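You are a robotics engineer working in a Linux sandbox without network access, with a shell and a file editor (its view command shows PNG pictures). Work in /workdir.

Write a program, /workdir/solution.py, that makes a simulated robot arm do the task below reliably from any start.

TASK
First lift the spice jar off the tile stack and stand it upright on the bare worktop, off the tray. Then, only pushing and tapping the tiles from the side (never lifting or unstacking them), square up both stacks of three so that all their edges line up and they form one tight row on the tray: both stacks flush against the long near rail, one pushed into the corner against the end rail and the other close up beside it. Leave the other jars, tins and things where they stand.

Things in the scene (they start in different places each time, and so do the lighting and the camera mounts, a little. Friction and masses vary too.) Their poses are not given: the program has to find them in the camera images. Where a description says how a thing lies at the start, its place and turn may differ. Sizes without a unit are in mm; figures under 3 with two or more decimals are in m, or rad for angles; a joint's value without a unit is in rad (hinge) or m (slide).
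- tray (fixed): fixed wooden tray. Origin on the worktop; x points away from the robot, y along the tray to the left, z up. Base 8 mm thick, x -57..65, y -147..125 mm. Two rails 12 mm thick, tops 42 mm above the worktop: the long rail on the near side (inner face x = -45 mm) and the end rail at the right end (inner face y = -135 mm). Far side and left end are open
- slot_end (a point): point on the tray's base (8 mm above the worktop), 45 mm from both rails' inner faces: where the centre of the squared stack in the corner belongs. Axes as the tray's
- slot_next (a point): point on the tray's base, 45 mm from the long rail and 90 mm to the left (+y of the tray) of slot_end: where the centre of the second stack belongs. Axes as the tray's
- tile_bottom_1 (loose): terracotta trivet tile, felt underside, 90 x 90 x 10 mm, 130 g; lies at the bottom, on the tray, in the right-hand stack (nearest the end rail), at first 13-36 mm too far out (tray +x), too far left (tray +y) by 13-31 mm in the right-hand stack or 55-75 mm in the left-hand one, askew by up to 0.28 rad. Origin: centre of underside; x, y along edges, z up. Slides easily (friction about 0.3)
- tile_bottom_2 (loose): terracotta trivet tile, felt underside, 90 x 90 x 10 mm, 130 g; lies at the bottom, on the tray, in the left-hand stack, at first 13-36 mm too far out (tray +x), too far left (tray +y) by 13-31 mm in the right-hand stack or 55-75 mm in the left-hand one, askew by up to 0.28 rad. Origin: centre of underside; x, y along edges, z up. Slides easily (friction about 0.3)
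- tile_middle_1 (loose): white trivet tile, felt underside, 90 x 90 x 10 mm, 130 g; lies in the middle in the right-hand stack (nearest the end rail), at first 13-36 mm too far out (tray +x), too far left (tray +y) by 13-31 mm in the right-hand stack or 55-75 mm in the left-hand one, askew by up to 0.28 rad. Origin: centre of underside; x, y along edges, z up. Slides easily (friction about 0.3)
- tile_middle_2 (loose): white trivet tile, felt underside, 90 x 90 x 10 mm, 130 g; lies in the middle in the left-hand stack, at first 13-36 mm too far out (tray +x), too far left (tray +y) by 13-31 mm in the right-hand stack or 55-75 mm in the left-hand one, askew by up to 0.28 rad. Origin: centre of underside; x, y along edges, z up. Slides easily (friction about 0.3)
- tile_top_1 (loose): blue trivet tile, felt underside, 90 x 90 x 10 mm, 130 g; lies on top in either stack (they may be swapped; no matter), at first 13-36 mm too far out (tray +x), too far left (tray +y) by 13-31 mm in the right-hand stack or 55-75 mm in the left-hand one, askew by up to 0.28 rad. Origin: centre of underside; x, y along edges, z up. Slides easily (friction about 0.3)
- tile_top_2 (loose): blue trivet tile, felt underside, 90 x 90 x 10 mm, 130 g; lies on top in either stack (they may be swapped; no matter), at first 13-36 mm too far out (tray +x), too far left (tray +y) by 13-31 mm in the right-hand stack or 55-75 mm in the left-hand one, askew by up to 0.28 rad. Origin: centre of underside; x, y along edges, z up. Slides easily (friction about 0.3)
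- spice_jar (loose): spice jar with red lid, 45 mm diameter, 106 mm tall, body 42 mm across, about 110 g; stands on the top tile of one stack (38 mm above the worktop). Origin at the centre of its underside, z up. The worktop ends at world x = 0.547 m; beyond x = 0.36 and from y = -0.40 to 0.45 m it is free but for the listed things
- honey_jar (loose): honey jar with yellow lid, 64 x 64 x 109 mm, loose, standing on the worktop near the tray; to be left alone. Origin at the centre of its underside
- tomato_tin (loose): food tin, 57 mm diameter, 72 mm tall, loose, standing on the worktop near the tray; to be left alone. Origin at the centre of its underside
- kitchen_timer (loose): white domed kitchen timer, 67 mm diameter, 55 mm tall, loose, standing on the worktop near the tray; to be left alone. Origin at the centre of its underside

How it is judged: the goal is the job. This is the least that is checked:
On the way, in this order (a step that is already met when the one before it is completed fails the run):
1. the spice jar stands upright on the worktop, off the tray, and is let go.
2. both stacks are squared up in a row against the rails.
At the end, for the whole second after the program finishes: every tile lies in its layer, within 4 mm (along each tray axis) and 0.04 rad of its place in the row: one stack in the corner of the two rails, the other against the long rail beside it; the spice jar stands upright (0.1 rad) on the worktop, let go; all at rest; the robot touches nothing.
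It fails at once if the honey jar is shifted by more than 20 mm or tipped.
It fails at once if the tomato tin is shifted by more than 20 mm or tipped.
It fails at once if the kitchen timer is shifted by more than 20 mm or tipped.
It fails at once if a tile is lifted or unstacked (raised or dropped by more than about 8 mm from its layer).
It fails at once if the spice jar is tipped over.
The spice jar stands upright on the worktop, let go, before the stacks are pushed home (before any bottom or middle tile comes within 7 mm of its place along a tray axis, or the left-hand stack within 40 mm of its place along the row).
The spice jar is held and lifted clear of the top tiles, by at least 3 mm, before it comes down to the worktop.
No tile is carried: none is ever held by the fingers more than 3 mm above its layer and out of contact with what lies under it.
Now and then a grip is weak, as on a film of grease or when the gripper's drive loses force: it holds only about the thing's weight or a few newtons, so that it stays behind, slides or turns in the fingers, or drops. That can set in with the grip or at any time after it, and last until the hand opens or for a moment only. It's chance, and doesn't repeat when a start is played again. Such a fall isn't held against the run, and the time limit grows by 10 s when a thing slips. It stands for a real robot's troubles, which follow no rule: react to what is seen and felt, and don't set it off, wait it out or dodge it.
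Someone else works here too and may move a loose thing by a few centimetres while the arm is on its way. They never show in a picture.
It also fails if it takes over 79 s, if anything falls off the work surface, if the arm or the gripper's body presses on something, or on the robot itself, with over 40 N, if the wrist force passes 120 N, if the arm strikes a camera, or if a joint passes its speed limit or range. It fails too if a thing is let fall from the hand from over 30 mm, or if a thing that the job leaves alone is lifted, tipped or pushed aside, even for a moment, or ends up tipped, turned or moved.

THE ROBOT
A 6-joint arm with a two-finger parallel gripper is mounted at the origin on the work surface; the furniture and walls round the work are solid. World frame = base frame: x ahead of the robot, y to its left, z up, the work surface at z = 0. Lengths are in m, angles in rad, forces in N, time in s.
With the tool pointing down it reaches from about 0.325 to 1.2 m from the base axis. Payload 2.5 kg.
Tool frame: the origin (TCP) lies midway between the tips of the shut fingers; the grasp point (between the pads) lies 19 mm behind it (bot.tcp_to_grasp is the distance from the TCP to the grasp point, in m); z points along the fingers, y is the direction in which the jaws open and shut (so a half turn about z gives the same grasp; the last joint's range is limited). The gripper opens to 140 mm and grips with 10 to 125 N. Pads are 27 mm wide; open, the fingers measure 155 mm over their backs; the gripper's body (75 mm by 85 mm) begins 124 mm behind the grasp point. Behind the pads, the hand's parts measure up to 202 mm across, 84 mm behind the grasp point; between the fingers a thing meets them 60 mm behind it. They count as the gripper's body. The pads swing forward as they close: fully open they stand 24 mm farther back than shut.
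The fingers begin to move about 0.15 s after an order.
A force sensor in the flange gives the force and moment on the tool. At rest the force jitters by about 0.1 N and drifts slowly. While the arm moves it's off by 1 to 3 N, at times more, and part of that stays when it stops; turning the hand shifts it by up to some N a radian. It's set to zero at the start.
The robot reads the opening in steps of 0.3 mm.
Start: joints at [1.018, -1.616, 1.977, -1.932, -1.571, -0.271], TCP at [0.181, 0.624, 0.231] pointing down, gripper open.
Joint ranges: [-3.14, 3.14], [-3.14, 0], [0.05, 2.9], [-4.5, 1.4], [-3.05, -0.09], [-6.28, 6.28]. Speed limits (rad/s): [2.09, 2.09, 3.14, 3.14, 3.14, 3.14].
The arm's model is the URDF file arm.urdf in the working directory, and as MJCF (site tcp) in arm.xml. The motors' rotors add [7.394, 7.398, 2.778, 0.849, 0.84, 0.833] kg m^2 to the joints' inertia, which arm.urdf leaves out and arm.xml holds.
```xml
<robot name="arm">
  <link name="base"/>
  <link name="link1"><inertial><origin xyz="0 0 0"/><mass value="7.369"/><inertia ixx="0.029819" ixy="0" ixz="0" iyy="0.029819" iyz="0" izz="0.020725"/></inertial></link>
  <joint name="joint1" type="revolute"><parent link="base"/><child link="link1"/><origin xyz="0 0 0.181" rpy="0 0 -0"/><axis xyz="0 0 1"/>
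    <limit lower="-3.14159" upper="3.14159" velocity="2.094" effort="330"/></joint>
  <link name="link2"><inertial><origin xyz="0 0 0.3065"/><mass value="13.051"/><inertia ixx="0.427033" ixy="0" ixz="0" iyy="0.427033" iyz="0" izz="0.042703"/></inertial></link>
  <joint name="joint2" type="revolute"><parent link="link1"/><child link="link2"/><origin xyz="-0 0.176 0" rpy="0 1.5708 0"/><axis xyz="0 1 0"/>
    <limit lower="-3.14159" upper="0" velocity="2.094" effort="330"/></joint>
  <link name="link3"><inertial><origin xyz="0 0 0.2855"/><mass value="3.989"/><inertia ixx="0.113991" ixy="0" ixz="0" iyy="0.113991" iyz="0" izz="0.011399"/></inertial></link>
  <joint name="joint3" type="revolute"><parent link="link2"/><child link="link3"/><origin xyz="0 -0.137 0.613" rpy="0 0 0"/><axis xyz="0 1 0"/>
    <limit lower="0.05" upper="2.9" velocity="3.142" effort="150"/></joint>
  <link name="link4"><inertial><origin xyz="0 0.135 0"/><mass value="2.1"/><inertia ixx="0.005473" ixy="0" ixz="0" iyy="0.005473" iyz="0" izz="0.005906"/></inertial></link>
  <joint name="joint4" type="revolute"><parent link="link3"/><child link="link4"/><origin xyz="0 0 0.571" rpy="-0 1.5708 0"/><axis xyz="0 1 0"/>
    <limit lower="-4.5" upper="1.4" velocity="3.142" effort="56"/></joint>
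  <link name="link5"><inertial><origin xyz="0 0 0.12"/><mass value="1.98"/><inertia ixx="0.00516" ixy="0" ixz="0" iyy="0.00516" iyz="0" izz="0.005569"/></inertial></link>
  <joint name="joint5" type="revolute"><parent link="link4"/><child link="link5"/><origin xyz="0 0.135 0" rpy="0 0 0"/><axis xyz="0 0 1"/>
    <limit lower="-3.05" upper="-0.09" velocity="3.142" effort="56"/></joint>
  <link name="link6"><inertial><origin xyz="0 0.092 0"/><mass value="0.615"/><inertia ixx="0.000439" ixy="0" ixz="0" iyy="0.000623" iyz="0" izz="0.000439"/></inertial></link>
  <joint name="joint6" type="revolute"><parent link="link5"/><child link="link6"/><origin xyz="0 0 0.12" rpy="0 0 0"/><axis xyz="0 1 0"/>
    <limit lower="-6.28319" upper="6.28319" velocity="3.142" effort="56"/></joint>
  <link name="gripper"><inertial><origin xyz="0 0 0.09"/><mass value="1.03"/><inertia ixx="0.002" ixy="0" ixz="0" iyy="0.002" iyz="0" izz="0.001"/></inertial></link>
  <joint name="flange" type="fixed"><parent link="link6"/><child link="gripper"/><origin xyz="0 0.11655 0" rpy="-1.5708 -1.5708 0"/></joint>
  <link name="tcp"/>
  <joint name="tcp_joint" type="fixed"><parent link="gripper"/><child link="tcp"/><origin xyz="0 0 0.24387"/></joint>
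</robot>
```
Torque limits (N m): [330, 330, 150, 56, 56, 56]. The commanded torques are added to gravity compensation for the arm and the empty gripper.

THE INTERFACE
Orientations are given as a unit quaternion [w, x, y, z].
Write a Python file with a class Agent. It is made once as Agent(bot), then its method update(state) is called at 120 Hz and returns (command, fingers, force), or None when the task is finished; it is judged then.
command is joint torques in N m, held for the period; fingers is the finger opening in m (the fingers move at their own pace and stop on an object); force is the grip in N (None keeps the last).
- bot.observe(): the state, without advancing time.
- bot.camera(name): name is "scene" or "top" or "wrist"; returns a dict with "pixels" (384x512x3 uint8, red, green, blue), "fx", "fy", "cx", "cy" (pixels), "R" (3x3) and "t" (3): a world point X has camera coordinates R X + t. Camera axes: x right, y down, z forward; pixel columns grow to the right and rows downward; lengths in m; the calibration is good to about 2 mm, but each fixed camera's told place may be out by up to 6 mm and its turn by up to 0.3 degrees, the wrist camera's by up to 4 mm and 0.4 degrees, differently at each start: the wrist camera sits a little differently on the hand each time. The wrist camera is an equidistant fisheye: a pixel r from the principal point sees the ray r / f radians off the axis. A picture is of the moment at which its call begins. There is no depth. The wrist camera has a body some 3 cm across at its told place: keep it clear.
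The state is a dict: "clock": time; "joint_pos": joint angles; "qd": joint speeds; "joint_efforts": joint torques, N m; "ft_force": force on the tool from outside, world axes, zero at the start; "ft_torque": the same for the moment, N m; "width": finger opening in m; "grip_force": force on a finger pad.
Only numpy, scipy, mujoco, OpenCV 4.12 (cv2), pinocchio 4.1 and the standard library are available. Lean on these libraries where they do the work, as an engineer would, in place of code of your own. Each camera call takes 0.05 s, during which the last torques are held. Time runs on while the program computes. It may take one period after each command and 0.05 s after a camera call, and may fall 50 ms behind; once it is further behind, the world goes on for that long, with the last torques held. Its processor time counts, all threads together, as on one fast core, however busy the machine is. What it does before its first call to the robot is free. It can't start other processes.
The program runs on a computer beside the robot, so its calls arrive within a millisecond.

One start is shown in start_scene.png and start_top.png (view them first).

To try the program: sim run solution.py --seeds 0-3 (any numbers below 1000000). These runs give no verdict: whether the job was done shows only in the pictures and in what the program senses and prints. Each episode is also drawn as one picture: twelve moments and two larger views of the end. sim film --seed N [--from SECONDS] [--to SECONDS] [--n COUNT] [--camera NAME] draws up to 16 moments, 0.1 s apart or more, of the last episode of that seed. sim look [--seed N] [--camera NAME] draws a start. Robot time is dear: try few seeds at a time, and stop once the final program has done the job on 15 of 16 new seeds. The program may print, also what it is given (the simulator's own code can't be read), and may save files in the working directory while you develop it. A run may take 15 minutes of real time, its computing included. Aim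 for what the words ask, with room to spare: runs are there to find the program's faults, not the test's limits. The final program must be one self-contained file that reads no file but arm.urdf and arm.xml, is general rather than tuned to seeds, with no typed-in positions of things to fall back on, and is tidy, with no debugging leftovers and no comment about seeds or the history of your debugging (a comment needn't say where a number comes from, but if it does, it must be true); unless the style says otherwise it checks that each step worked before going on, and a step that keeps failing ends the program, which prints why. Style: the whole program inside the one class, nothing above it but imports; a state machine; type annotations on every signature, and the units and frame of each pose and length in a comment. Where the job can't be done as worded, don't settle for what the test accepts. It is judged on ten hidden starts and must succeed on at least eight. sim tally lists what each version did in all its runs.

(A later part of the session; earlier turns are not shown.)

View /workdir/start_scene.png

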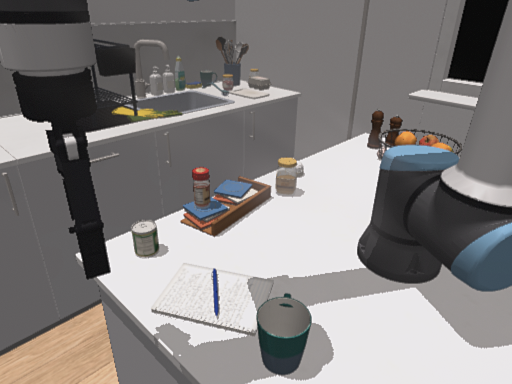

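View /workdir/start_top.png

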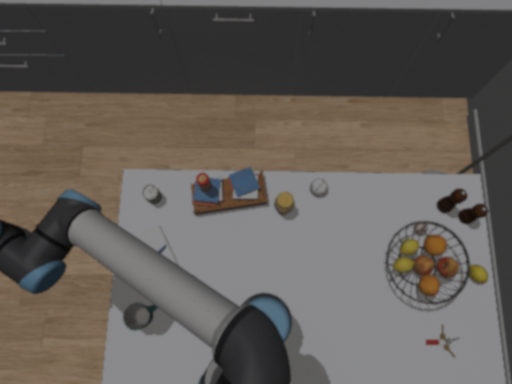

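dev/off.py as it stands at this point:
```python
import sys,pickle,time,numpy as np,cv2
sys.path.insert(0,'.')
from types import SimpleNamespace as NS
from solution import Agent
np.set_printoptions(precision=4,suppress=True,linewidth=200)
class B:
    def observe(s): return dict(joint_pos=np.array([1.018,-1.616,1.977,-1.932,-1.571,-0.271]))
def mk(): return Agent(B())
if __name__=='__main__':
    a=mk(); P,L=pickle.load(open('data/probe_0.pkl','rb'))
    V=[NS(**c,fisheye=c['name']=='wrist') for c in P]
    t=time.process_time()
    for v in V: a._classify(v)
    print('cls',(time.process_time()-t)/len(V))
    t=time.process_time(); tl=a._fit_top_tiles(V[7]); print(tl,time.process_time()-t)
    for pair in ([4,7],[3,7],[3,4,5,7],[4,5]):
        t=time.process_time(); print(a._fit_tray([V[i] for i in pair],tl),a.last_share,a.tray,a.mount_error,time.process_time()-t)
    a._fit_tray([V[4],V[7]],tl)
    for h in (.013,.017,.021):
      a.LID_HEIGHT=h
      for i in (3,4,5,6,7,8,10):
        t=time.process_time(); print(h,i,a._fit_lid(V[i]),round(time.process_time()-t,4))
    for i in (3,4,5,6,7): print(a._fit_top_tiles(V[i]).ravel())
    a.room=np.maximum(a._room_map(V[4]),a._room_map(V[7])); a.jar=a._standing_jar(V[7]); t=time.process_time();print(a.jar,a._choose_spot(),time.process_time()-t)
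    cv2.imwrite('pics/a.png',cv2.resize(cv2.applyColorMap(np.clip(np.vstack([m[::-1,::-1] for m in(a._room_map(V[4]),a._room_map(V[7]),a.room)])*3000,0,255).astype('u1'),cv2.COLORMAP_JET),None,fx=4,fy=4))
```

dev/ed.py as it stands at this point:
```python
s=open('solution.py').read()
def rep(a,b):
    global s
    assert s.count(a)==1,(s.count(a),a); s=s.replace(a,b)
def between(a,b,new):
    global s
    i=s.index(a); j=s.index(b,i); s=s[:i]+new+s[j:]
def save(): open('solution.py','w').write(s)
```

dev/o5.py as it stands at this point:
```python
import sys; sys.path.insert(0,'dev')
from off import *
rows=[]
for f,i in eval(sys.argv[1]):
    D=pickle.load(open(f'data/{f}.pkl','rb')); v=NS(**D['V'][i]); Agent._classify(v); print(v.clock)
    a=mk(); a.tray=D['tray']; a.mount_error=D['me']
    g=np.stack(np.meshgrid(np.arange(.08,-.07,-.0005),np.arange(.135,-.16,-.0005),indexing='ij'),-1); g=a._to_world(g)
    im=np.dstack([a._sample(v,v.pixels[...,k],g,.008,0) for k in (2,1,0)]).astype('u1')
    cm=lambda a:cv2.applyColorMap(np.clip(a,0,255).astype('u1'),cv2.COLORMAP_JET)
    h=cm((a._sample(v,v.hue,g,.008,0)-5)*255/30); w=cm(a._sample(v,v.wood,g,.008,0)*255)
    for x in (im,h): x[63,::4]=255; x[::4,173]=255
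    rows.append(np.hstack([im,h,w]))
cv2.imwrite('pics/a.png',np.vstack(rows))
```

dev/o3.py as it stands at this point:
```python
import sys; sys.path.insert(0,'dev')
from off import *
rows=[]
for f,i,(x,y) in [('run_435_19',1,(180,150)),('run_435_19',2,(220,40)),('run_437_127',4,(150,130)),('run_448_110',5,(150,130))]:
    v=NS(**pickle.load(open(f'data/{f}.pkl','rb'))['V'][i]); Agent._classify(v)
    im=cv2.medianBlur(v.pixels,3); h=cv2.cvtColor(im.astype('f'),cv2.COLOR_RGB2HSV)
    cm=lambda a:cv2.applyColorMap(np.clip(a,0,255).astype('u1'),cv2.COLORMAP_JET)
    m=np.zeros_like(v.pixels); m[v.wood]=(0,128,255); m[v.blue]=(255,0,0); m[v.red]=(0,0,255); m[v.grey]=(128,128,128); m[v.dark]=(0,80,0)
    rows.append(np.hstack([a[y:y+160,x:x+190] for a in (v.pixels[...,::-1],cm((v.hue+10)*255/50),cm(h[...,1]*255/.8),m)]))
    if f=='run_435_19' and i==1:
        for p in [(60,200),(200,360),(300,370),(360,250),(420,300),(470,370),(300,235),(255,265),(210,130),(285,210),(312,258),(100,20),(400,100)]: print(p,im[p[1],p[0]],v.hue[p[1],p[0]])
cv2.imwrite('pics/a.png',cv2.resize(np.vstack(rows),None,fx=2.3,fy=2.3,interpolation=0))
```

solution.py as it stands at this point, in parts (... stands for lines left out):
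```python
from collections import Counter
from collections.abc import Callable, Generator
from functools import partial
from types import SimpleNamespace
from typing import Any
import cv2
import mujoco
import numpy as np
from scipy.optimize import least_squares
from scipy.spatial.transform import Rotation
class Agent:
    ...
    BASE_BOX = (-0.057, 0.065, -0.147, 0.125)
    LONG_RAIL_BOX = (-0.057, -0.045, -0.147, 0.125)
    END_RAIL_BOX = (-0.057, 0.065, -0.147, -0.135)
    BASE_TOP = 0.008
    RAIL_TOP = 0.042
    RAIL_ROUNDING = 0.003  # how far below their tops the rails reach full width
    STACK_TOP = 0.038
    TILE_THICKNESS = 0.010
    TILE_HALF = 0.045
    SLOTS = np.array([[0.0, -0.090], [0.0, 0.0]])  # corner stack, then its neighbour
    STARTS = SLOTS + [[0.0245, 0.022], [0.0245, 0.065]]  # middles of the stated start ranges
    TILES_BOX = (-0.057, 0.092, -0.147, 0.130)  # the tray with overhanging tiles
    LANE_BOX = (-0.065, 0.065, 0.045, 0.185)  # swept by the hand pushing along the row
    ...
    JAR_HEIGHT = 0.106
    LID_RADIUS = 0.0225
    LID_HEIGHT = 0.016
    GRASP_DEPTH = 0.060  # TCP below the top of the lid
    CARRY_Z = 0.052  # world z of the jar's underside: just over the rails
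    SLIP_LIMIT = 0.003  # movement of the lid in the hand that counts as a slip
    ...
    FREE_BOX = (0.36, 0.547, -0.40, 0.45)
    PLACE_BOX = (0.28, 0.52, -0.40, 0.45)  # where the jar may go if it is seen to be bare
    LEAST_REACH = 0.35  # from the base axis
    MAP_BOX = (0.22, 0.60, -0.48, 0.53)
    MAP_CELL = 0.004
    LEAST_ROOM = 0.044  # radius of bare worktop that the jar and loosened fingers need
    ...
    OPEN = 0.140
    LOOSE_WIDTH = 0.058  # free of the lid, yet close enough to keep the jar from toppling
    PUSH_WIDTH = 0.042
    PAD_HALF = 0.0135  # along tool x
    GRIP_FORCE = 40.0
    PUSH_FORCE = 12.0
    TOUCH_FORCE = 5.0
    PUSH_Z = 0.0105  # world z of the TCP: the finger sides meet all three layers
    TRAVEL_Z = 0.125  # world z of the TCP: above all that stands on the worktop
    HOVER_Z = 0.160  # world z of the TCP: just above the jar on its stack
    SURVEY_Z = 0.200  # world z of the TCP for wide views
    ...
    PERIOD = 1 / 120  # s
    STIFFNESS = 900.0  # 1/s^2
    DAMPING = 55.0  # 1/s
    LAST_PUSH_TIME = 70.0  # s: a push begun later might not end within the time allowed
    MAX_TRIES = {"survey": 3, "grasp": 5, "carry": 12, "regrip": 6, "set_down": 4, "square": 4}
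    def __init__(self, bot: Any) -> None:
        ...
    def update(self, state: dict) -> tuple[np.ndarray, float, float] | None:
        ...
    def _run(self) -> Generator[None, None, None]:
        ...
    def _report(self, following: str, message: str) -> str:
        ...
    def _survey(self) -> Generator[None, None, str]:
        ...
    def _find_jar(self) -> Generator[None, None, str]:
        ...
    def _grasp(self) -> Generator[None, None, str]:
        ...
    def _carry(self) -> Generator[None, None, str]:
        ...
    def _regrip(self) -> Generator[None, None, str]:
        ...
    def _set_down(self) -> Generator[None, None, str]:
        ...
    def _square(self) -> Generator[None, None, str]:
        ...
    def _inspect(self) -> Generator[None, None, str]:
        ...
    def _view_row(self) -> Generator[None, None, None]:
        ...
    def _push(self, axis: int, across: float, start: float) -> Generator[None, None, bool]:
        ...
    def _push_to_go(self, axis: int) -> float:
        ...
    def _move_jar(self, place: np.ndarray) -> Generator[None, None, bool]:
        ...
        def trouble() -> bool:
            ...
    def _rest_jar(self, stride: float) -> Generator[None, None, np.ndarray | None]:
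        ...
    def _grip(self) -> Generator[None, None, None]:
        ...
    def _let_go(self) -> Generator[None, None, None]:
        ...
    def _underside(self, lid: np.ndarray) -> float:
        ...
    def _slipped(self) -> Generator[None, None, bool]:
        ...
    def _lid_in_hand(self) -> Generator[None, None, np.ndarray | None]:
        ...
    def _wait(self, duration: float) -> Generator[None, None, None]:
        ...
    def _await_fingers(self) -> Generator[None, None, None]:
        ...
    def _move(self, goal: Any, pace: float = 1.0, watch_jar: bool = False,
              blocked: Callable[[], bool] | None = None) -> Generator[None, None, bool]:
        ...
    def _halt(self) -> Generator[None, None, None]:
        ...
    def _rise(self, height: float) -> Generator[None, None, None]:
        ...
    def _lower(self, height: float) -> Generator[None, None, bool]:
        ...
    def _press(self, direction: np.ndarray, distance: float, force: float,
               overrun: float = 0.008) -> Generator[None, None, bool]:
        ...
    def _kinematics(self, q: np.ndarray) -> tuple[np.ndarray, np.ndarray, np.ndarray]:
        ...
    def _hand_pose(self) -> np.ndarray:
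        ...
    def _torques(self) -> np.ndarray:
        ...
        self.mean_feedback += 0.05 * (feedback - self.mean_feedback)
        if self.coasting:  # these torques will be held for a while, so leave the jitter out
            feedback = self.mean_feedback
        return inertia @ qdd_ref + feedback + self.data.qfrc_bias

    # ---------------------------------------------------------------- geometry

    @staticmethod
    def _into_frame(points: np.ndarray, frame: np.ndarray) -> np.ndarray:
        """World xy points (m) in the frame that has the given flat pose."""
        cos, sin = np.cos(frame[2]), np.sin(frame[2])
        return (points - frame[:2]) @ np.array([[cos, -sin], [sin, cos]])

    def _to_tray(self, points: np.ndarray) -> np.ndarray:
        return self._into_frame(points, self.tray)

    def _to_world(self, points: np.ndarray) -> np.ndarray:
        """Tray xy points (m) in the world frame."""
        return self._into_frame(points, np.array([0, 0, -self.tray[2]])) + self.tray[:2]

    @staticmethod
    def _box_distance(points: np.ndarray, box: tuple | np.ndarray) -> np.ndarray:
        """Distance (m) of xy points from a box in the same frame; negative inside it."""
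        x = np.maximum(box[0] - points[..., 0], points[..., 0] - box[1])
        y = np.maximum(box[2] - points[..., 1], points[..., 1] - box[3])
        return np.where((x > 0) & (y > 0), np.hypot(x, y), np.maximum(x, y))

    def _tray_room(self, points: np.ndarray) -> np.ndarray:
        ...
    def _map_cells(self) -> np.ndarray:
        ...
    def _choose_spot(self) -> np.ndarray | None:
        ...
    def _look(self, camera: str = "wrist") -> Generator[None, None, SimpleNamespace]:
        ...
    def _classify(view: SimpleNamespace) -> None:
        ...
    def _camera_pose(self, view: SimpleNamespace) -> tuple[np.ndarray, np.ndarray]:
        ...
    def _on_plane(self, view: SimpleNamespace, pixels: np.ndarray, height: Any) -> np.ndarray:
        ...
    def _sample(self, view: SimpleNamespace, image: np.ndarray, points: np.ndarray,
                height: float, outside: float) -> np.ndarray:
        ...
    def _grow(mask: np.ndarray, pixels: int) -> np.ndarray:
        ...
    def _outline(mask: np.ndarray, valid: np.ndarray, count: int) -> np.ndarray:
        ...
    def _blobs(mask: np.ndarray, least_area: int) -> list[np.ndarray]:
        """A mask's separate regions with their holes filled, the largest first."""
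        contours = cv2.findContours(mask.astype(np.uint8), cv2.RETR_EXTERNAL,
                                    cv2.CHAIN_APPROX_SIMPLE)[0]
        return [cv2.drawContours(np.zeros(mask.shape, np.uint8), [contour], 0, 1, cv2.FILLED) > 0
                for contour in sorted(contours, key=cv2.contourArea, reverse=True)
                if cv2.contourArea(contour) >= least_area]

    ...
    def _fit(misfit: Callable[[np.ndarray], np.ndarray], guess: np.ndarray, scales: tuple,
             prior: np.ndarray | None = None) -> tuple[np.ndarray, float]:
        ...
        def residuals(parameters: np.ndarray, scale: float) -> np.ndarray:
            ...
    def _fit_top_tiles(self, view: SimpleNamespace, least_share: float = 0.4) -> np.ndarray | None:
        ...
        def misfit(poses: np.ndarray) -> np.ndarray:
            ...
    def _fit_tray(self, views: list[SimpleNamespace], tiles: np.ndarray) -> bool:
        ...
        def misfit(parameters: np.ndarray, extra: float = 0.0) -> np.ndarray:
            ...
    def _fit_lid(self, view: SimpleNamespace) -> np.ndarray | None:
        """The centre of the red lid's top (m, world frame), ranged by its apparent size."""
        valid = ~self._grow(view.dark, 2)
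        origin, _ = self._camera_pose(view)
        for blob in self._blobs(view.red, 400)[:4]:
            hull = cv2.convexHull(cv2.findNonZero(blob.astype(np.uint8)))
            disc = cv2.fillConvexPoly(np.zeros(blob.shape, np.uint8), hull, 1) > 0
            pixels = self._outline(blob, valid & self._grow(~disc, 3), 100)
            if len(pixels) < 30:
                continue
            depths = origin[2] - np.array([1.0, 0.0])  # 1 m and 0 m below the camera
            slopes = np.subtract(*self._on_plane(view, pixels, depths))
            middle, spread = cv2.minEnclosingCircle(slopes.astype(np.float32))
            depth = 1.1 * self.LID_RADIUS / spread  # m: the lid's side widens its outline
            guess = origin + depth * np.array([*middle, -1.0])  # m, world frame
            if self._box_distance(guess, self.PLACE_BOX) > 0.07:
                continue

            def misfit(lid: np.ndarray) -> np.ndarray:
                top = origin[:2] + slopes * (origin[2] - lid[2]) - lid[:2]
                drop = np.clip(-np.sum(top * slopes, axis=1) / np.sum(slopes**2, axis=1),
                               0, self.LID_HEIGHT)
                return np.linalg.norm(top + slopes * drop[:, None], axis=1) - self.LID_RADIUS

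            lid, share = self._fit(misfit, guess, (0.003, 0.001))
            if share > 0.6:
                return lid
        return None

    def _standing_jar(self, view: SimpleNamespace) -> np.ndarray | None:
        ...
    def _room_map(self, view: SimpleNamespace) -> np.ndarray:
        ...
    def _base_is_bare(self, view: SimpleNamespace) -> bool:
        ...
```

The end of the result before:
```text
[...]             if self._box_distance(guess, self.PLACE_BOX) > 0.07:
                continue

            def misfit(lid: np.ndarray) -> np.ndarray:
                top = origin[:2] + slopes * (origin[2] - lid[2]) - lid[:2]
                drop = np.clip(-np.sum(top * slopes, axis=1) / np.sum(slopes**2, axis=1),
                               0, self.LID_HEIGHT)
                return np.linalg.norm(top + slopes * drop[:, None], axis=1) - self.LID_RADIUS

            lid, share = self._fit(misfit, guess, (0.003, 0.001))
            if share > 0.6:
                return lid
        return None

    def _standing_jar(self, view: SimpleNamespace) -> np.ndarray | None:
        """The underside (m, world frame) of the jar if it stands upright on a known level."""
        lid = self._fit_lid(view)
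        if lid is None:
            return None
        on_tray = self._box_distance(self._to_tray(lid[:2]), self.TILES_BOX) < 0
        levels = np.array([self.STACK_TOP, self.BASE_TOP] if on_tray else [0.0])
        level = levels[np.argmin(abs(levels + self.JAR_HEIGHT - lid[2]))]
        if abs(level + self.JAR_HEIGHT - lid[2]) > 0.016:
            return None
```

```bash
cd /workdir; cat > dev/lids.py <<'E'
import sys,glob; sys.path.insert(0,'dev')
from off import *
out=[]
for f in sorted(glob.glob('data/run*')):
    D=pickle.load(open(f,'rb')); a=mk(); a.mount_error=D['me']
    for v in D['V'][2:]:
        v=NS(**v); a._classify(v); l=a._fit_lid(v); out.append([np.nan]*3 if l is None else l)
np.save(sys.argv[1],out)
E
export OMP_NUM_THREADS=1; python dev/lids.py /tmp/l0.npy; python - <<'E'
import sys; sys.path.insert(0,'dev')
from ed import *
rep('''        for blob in self._blobs(view.red, 400)[:4]:
''','''
        def off_centre(blob: np.ndarray) -> float:
            left, top, width, height = cv2.boundingRect(blob.astype(np.uint8))
            return np.hypot(left + width / 2 - view.cx, top + height / 2 - view.cy)

        for blob in sorted(self._blobs(view.red, 400), key=off_centre)[:4]:
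''')
rep('''            if share > 0.6:
''','''            if share > 0.6 and -0.025 < lid[2] - self.JAR_HEIGHT < self.CARRY_Z + 0.04:
''')
rep('''"""The centre of the red lid's top (m, world frame), ranged by its apparent size."""''','''"""The centre of the upright jar's lid top (m, world frame), ranged by its size."""''')
rep("its separate","its separate") if False else None
between('''        """A mask's separate regions''','''    @staticmethod
    def _fit(''','''        """A mask's separate regions of at least an area (pixels), their holes filled."""
        contours = cv2.findContours(mask.astype(np.uint8), cv2.RETR_EXTERNAL,
                                    cv2.CHAIN_APPROX_SIMPLE)[0]
        return [cv2.drawContours(np.zeros(mask.shape, np.uint8), [contour], 0, 1, cv2.FILLED) > 0
                for contour in contours if cv2.contourArea(contour) >= least_area]

''')
save()
E
python dev/lids.py /tmp/l1.npy; python -c "
import numpy as np
a,b=np.load('/tmp/l0.npy'),np.load('/tmp/l1.npy'); d=~np.isclose(a,b,equal_nan=True).all(1); print(len(a),np.c_[a[d],b[d]].round(3))"; awk 'length>100' solution.py; unset OMP_NUM_THREADS; sim run solution.py --seeds 300-307 | grep -v drawn
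```

```text
255 []
seed 300: ran (76.24 s, 0.07 s of it while the program computed)
  peaks (forces smoothed over 0.04 s; joint_speed as a share of its limit): {'wrist_N': 11.84, 'joint_speed': 0.69}
  printed:
      4.4 s: tray and jar found -> find_jar
     10.0 s: the grip gave on the way -> carry
     14.2 s: the jar stands upright on the worktop -> square
     40.9 s: a lower tile stands out -> square
     64.8 s: a lower tile stands out -> square
     74.6 s: no time is left to square the row -> give_up
    Stopped: the job is not done.
seed 301: ran (18.3 s, 0.18 s of it while the program computed)
  peaks (forces smoothed over 0.04 s; joint_speed as a share of its limit): {'wrist_N': 6.36, 'joint_speed': 0.74}
  printed:
      4.5 s: the tray and its stacks were not recognised -> survey
      7.5 s: tray and jar found -> find_jar
     16.7 s: no upright spice jar in sight -> give_up
    Stopped: the job is not done.
seed 302: ran (40.24 s, 0.07 s of it while the program computed)
  peaks (forces smoothed over 0.04 s; joint_speed as a share of its limit): {'wrist_N': 12.16, 'joint_speed': 0.73}
  printed:
      3.8 s: tray and jar found -> find_jar
     12.0 s: the jar stands upright on the worktop -> square
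     38.6 s: top tiles within 0.4 mm and 0.008 rad -> finish
    Done.
seed 303: ran (40.28 s, 0.07 s of it while the program computed)
  peaks (forces smoothed over 0.04 s; joint_speed as a share of its limit): {'wrist_N': 11.58, 'joint_speed': 0.72}
  printed:
      3.9 s: tray and jar found -> find_jar
     12.1 s: the jar stands upright on the worktop -> square
     38.7 s: top tiles within 0.3 mm and 0.003 rad -> finish
    Done.
seed 304: ran (41.22 s, 0.14 s of it while the program computed)
  peaks (forces smoothed over 0.04 s; joint_speed as a share of its limit): {'wrist_N': 14.11, 'joint_speed': 0.73}
  printed:
      3.8 s: tray and jar found -> find_jar
     13.0 s: the jar stands upright on the worktop -> square
     39.6 s: top tiles within 0.3 mm and 0.005 rad -> finish
    Done.
seed 305: ran (41.08 s, 0.08 s of it while the program computed)
  peaks (forces smoothed over 0.04 s; joint_speed as a share of its limit): {'wrist_N': 12.54, 'joint_speed': 0.7}
  printed:
      4.2 s: tray and jar found -> find_jar
     12.7 s: the jar stands upright on the worktop -> square
     39.5 s: top tiles within 0.4 mm and 0.007 rad -> finish
    Done.
seed 306: ran (40.77 s, 0.06 s of it while the program computed)
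  peaks (forces smoothed over 0.04 s; joint_speed as a share of its limit): {'wrist_N': 12.33, 'joint_speed': 0.7}
  printed:
      4.2 s: tray and jar found -> find_jar
     12.6 s: the jar stands upright on the worktop -> square
     39.2 s: top tiles within 0.6 mm and 0.002 rad -> finish
    Done.
seed 307: ran (41.18 s, 0.07 s of it while the program computed)
  peaks (forces smoothed over 0.04 s; joint_speed as a share of its limit): {'wrist_N': 12.19, 'joint_speed': 0.71}
  printed:
      4.1 s: tray and jar found -> find_jar
     13.1 s: the jar stands upright on the worktop -> square
     39.6 s: top tiles within 0.3 mm and 0.004 rad -> finish
    Done.
8 run
```

```bash
cd /workdir; cp pics/film_*_300.png pics/b.png; sed -i 's/>24/>42/' dev/short.py; cat solution.py dev/tail.py dev/short.py > dev/logged.py; sim run dev/logged.py --seeds 300,301 | grep -v "press True"
```

View /workdir/pics/b.png

```text
seed 300: ran (43.31 s, 0.08 s of it while the program computed)
  peaks (forces smoothed over 0.04 s; joint_speed as a share of its limit): {'wrist_N': 11.74, 'joint_speed': 0.69}
  printed:
      tray [ 0.4258 -0.0227 -0.0157] mount [-0.002  -0.0007 -0.0028  0.0019 -0.0016 -0.0002]
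      4.4 s: tray and jar found -> find_jar
      5.2 jar [0.4538 0.0277 0.038 ] lid [0.4546 0.0277 0.1464]
      spot [ 0.452 -0.26 ] [ 0.0299 -0.2369] room 0.072
      6.5 jar [0.4537 0.0285 0.038 ] lid [0.4543 0.0285 0.1451]
      7.48 inhand [ 0.0008 -0.001  -0.0613] w 0.0434 g 39.7
      setdown False exp 0.0512 got 0.0551
      12.23 inhand [ 0.0003 -0.0009 -0.0658] w 0.0438 g 25.5
      setdown True exp 0.0011 got 0.0012
      12.62 inhand [ 0.0002 -0.0011 -0.0668] w 0.0434 g 39.6
      14.2 jar [ 0.452  -0.2598  0.    ] lid [ 0.4513 -0.2597  0.1035]
     14.2 s: the jar stands upright on the worktop -> square
      20.6 push [ 0.     -0.068   0.1295] True
      25.7 push [0.     0.065  0.1295] True
      31.6 push [1.    0.002 0.143] True
      36.2 push [0.    0.    0.065] True
      40.0 push [ 0.    -0.09   0.065] True
      bare False
     40.9 s: a lower tile stands out -> square
    data/run_426_-23.pkl
seed 301: ran (22.71 s, 0.16 s of it while the program computed)
  peaks (forces smoothed over 0.04 s; joint_speed as a share of its limit): {'wrist_N': 5.5, 'joint_speed': 0.74}
  printed:
      tray [ 0.4365 -0.0509  0.223 ] mount [ 0.0011 -0.0012 -0.0041  0.0022  0.0008  0.0002]
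      4.5 s: the tray and its stacks were not recognised -> survey
      tray [ 0.4359 -0.0518  0.2243] mount [ 0.0018 -0.0007 -0.0038  0.002   0.0019  0.0004]
      7.5 s: tray and jar found -> find_jar
      8.4 jar [0.4569 0.0143 0.038 ] lid [0.4544 0.014  0.1368]
      spot [0.488 0.168] [0.0997 0.2027] room 0.056
      9.8 jar [0.4573 0.0147 0.038 ] lid [0.4577 0.0148 0.1447]
      10.72 inhand [-0.0003  0.0003 -0.0593] w 0.0434 g 39.8
      11.87 inhand [-0.0006 -0.0003 -0.0599] w 0.0434 g 39.8
      11.99 inhand [-0.0006  0.0003 -0.0587] w 0.0434 g 39.8
      12.12 inhand [-0.0012 -0.0001 -0.0579] w 0.0434 g 39.8
      12.37 inhand [-0.0039 -0.0002 -0.0538] w 0.0434 g 39.9
     12.4 s: the grip gave on the way -> carry
      12.57 inhand [-0.0069 -0.0002 -0.0494] w 0.0434 g 39.9
      13.04 inhand [-0.0012 -0.0001 -0.0577] w 0.0434 g 39.9
     13.0 s: the jar does not rise with the hand -> regrip
      setdown False exp 0.0100 got 0.0143
      setdown False exp 0.0100 got 0.0143
      setdown False exp 0.0100 got 0.0143
      setdown False exp 0.0100 got 0.0143
      setdown True exp 0.0043 got 0.0063
      20.6 jar None lid None
      21.1 jar None lid None
     21.1 s: no upright spice jar in sight -> give_up
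    Stopped: the job is not done.
    data/run_436_-52.pkl
seed 300 drawn, picture: /workdir/pics/film_47_300.png
seed 301 drawn, picture: /workdir/pics/film_47_301.png
2 run
```

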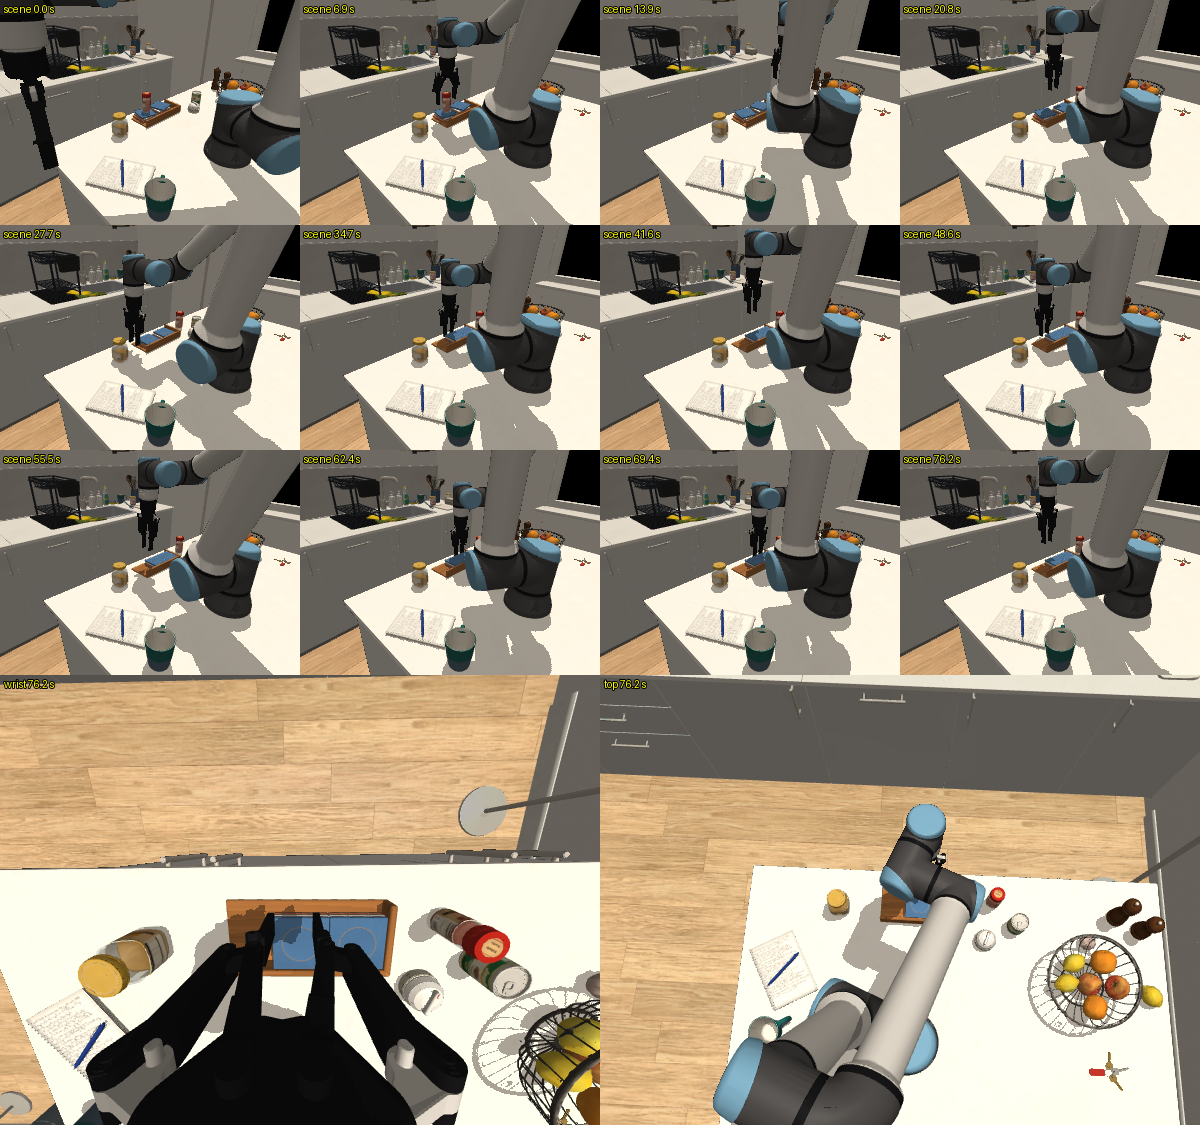

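```bash
cd /workdir; python dev/o5.py "[('run_426_-23',-2)]"; cp pics/a.png pics/b.png; cat > dev/o3.py <<'E'
import sys; sys.path.insert(0,'dev')
from off import *
rows=[]
for f,t,(x,y) in eval(sys.argv[1]):
    D=pickle.load(open(f'data/{f}.pkl','rb')); v=NS(**min(D['V'],key=lambda v:abs(v['clock']-t))); Agent._classify(v)
    im=cv2.medianBlur(v.pixels,3); h=cv2.cvtColor(im.astype('f'),cv2.COLOR_RGB2HSV)
    cm=lambda a:cv2.applyColorMap(np.clip(a,0,255).astype('u1'),cv2.COLORMAP_JET)
    m=np.zeros_like(v.pixels); m[v.wood]=(0,128,255); m[v.blue]=(255,0,0); m[v.red]=(0,0,255); m[v.grey]=(128,128,128); m[v.dark]=(0,80,0)
    rows.append(np.hstack([a[y:y+150,x:x+220] for a in (v.pixels[...,::-1],cm((v.hue+10)*255/50),cm(h[...,1]*255/.8),cm(v.chroma*3),m)]))
cv2.imwrite('pics/a.png',cv2.resize(np.vstack(rows),None,fx=1.7,fy=1.7,interpolation=0))
E
python dev/o3.py "[('run_436_-52',4.3,(160,50)),('run_436_-52',8.4,(150,130)),('run_436_-52',10.7,(150,160)),('run_436_-52',12.57,(150,160)),('run_436_-52',20.6,(150,130)),('run_426_-23',40.9,(210,90))]"
```

View /workdir/pics/a.png

View /workdir/pics/b.png

```text
40.8833
```

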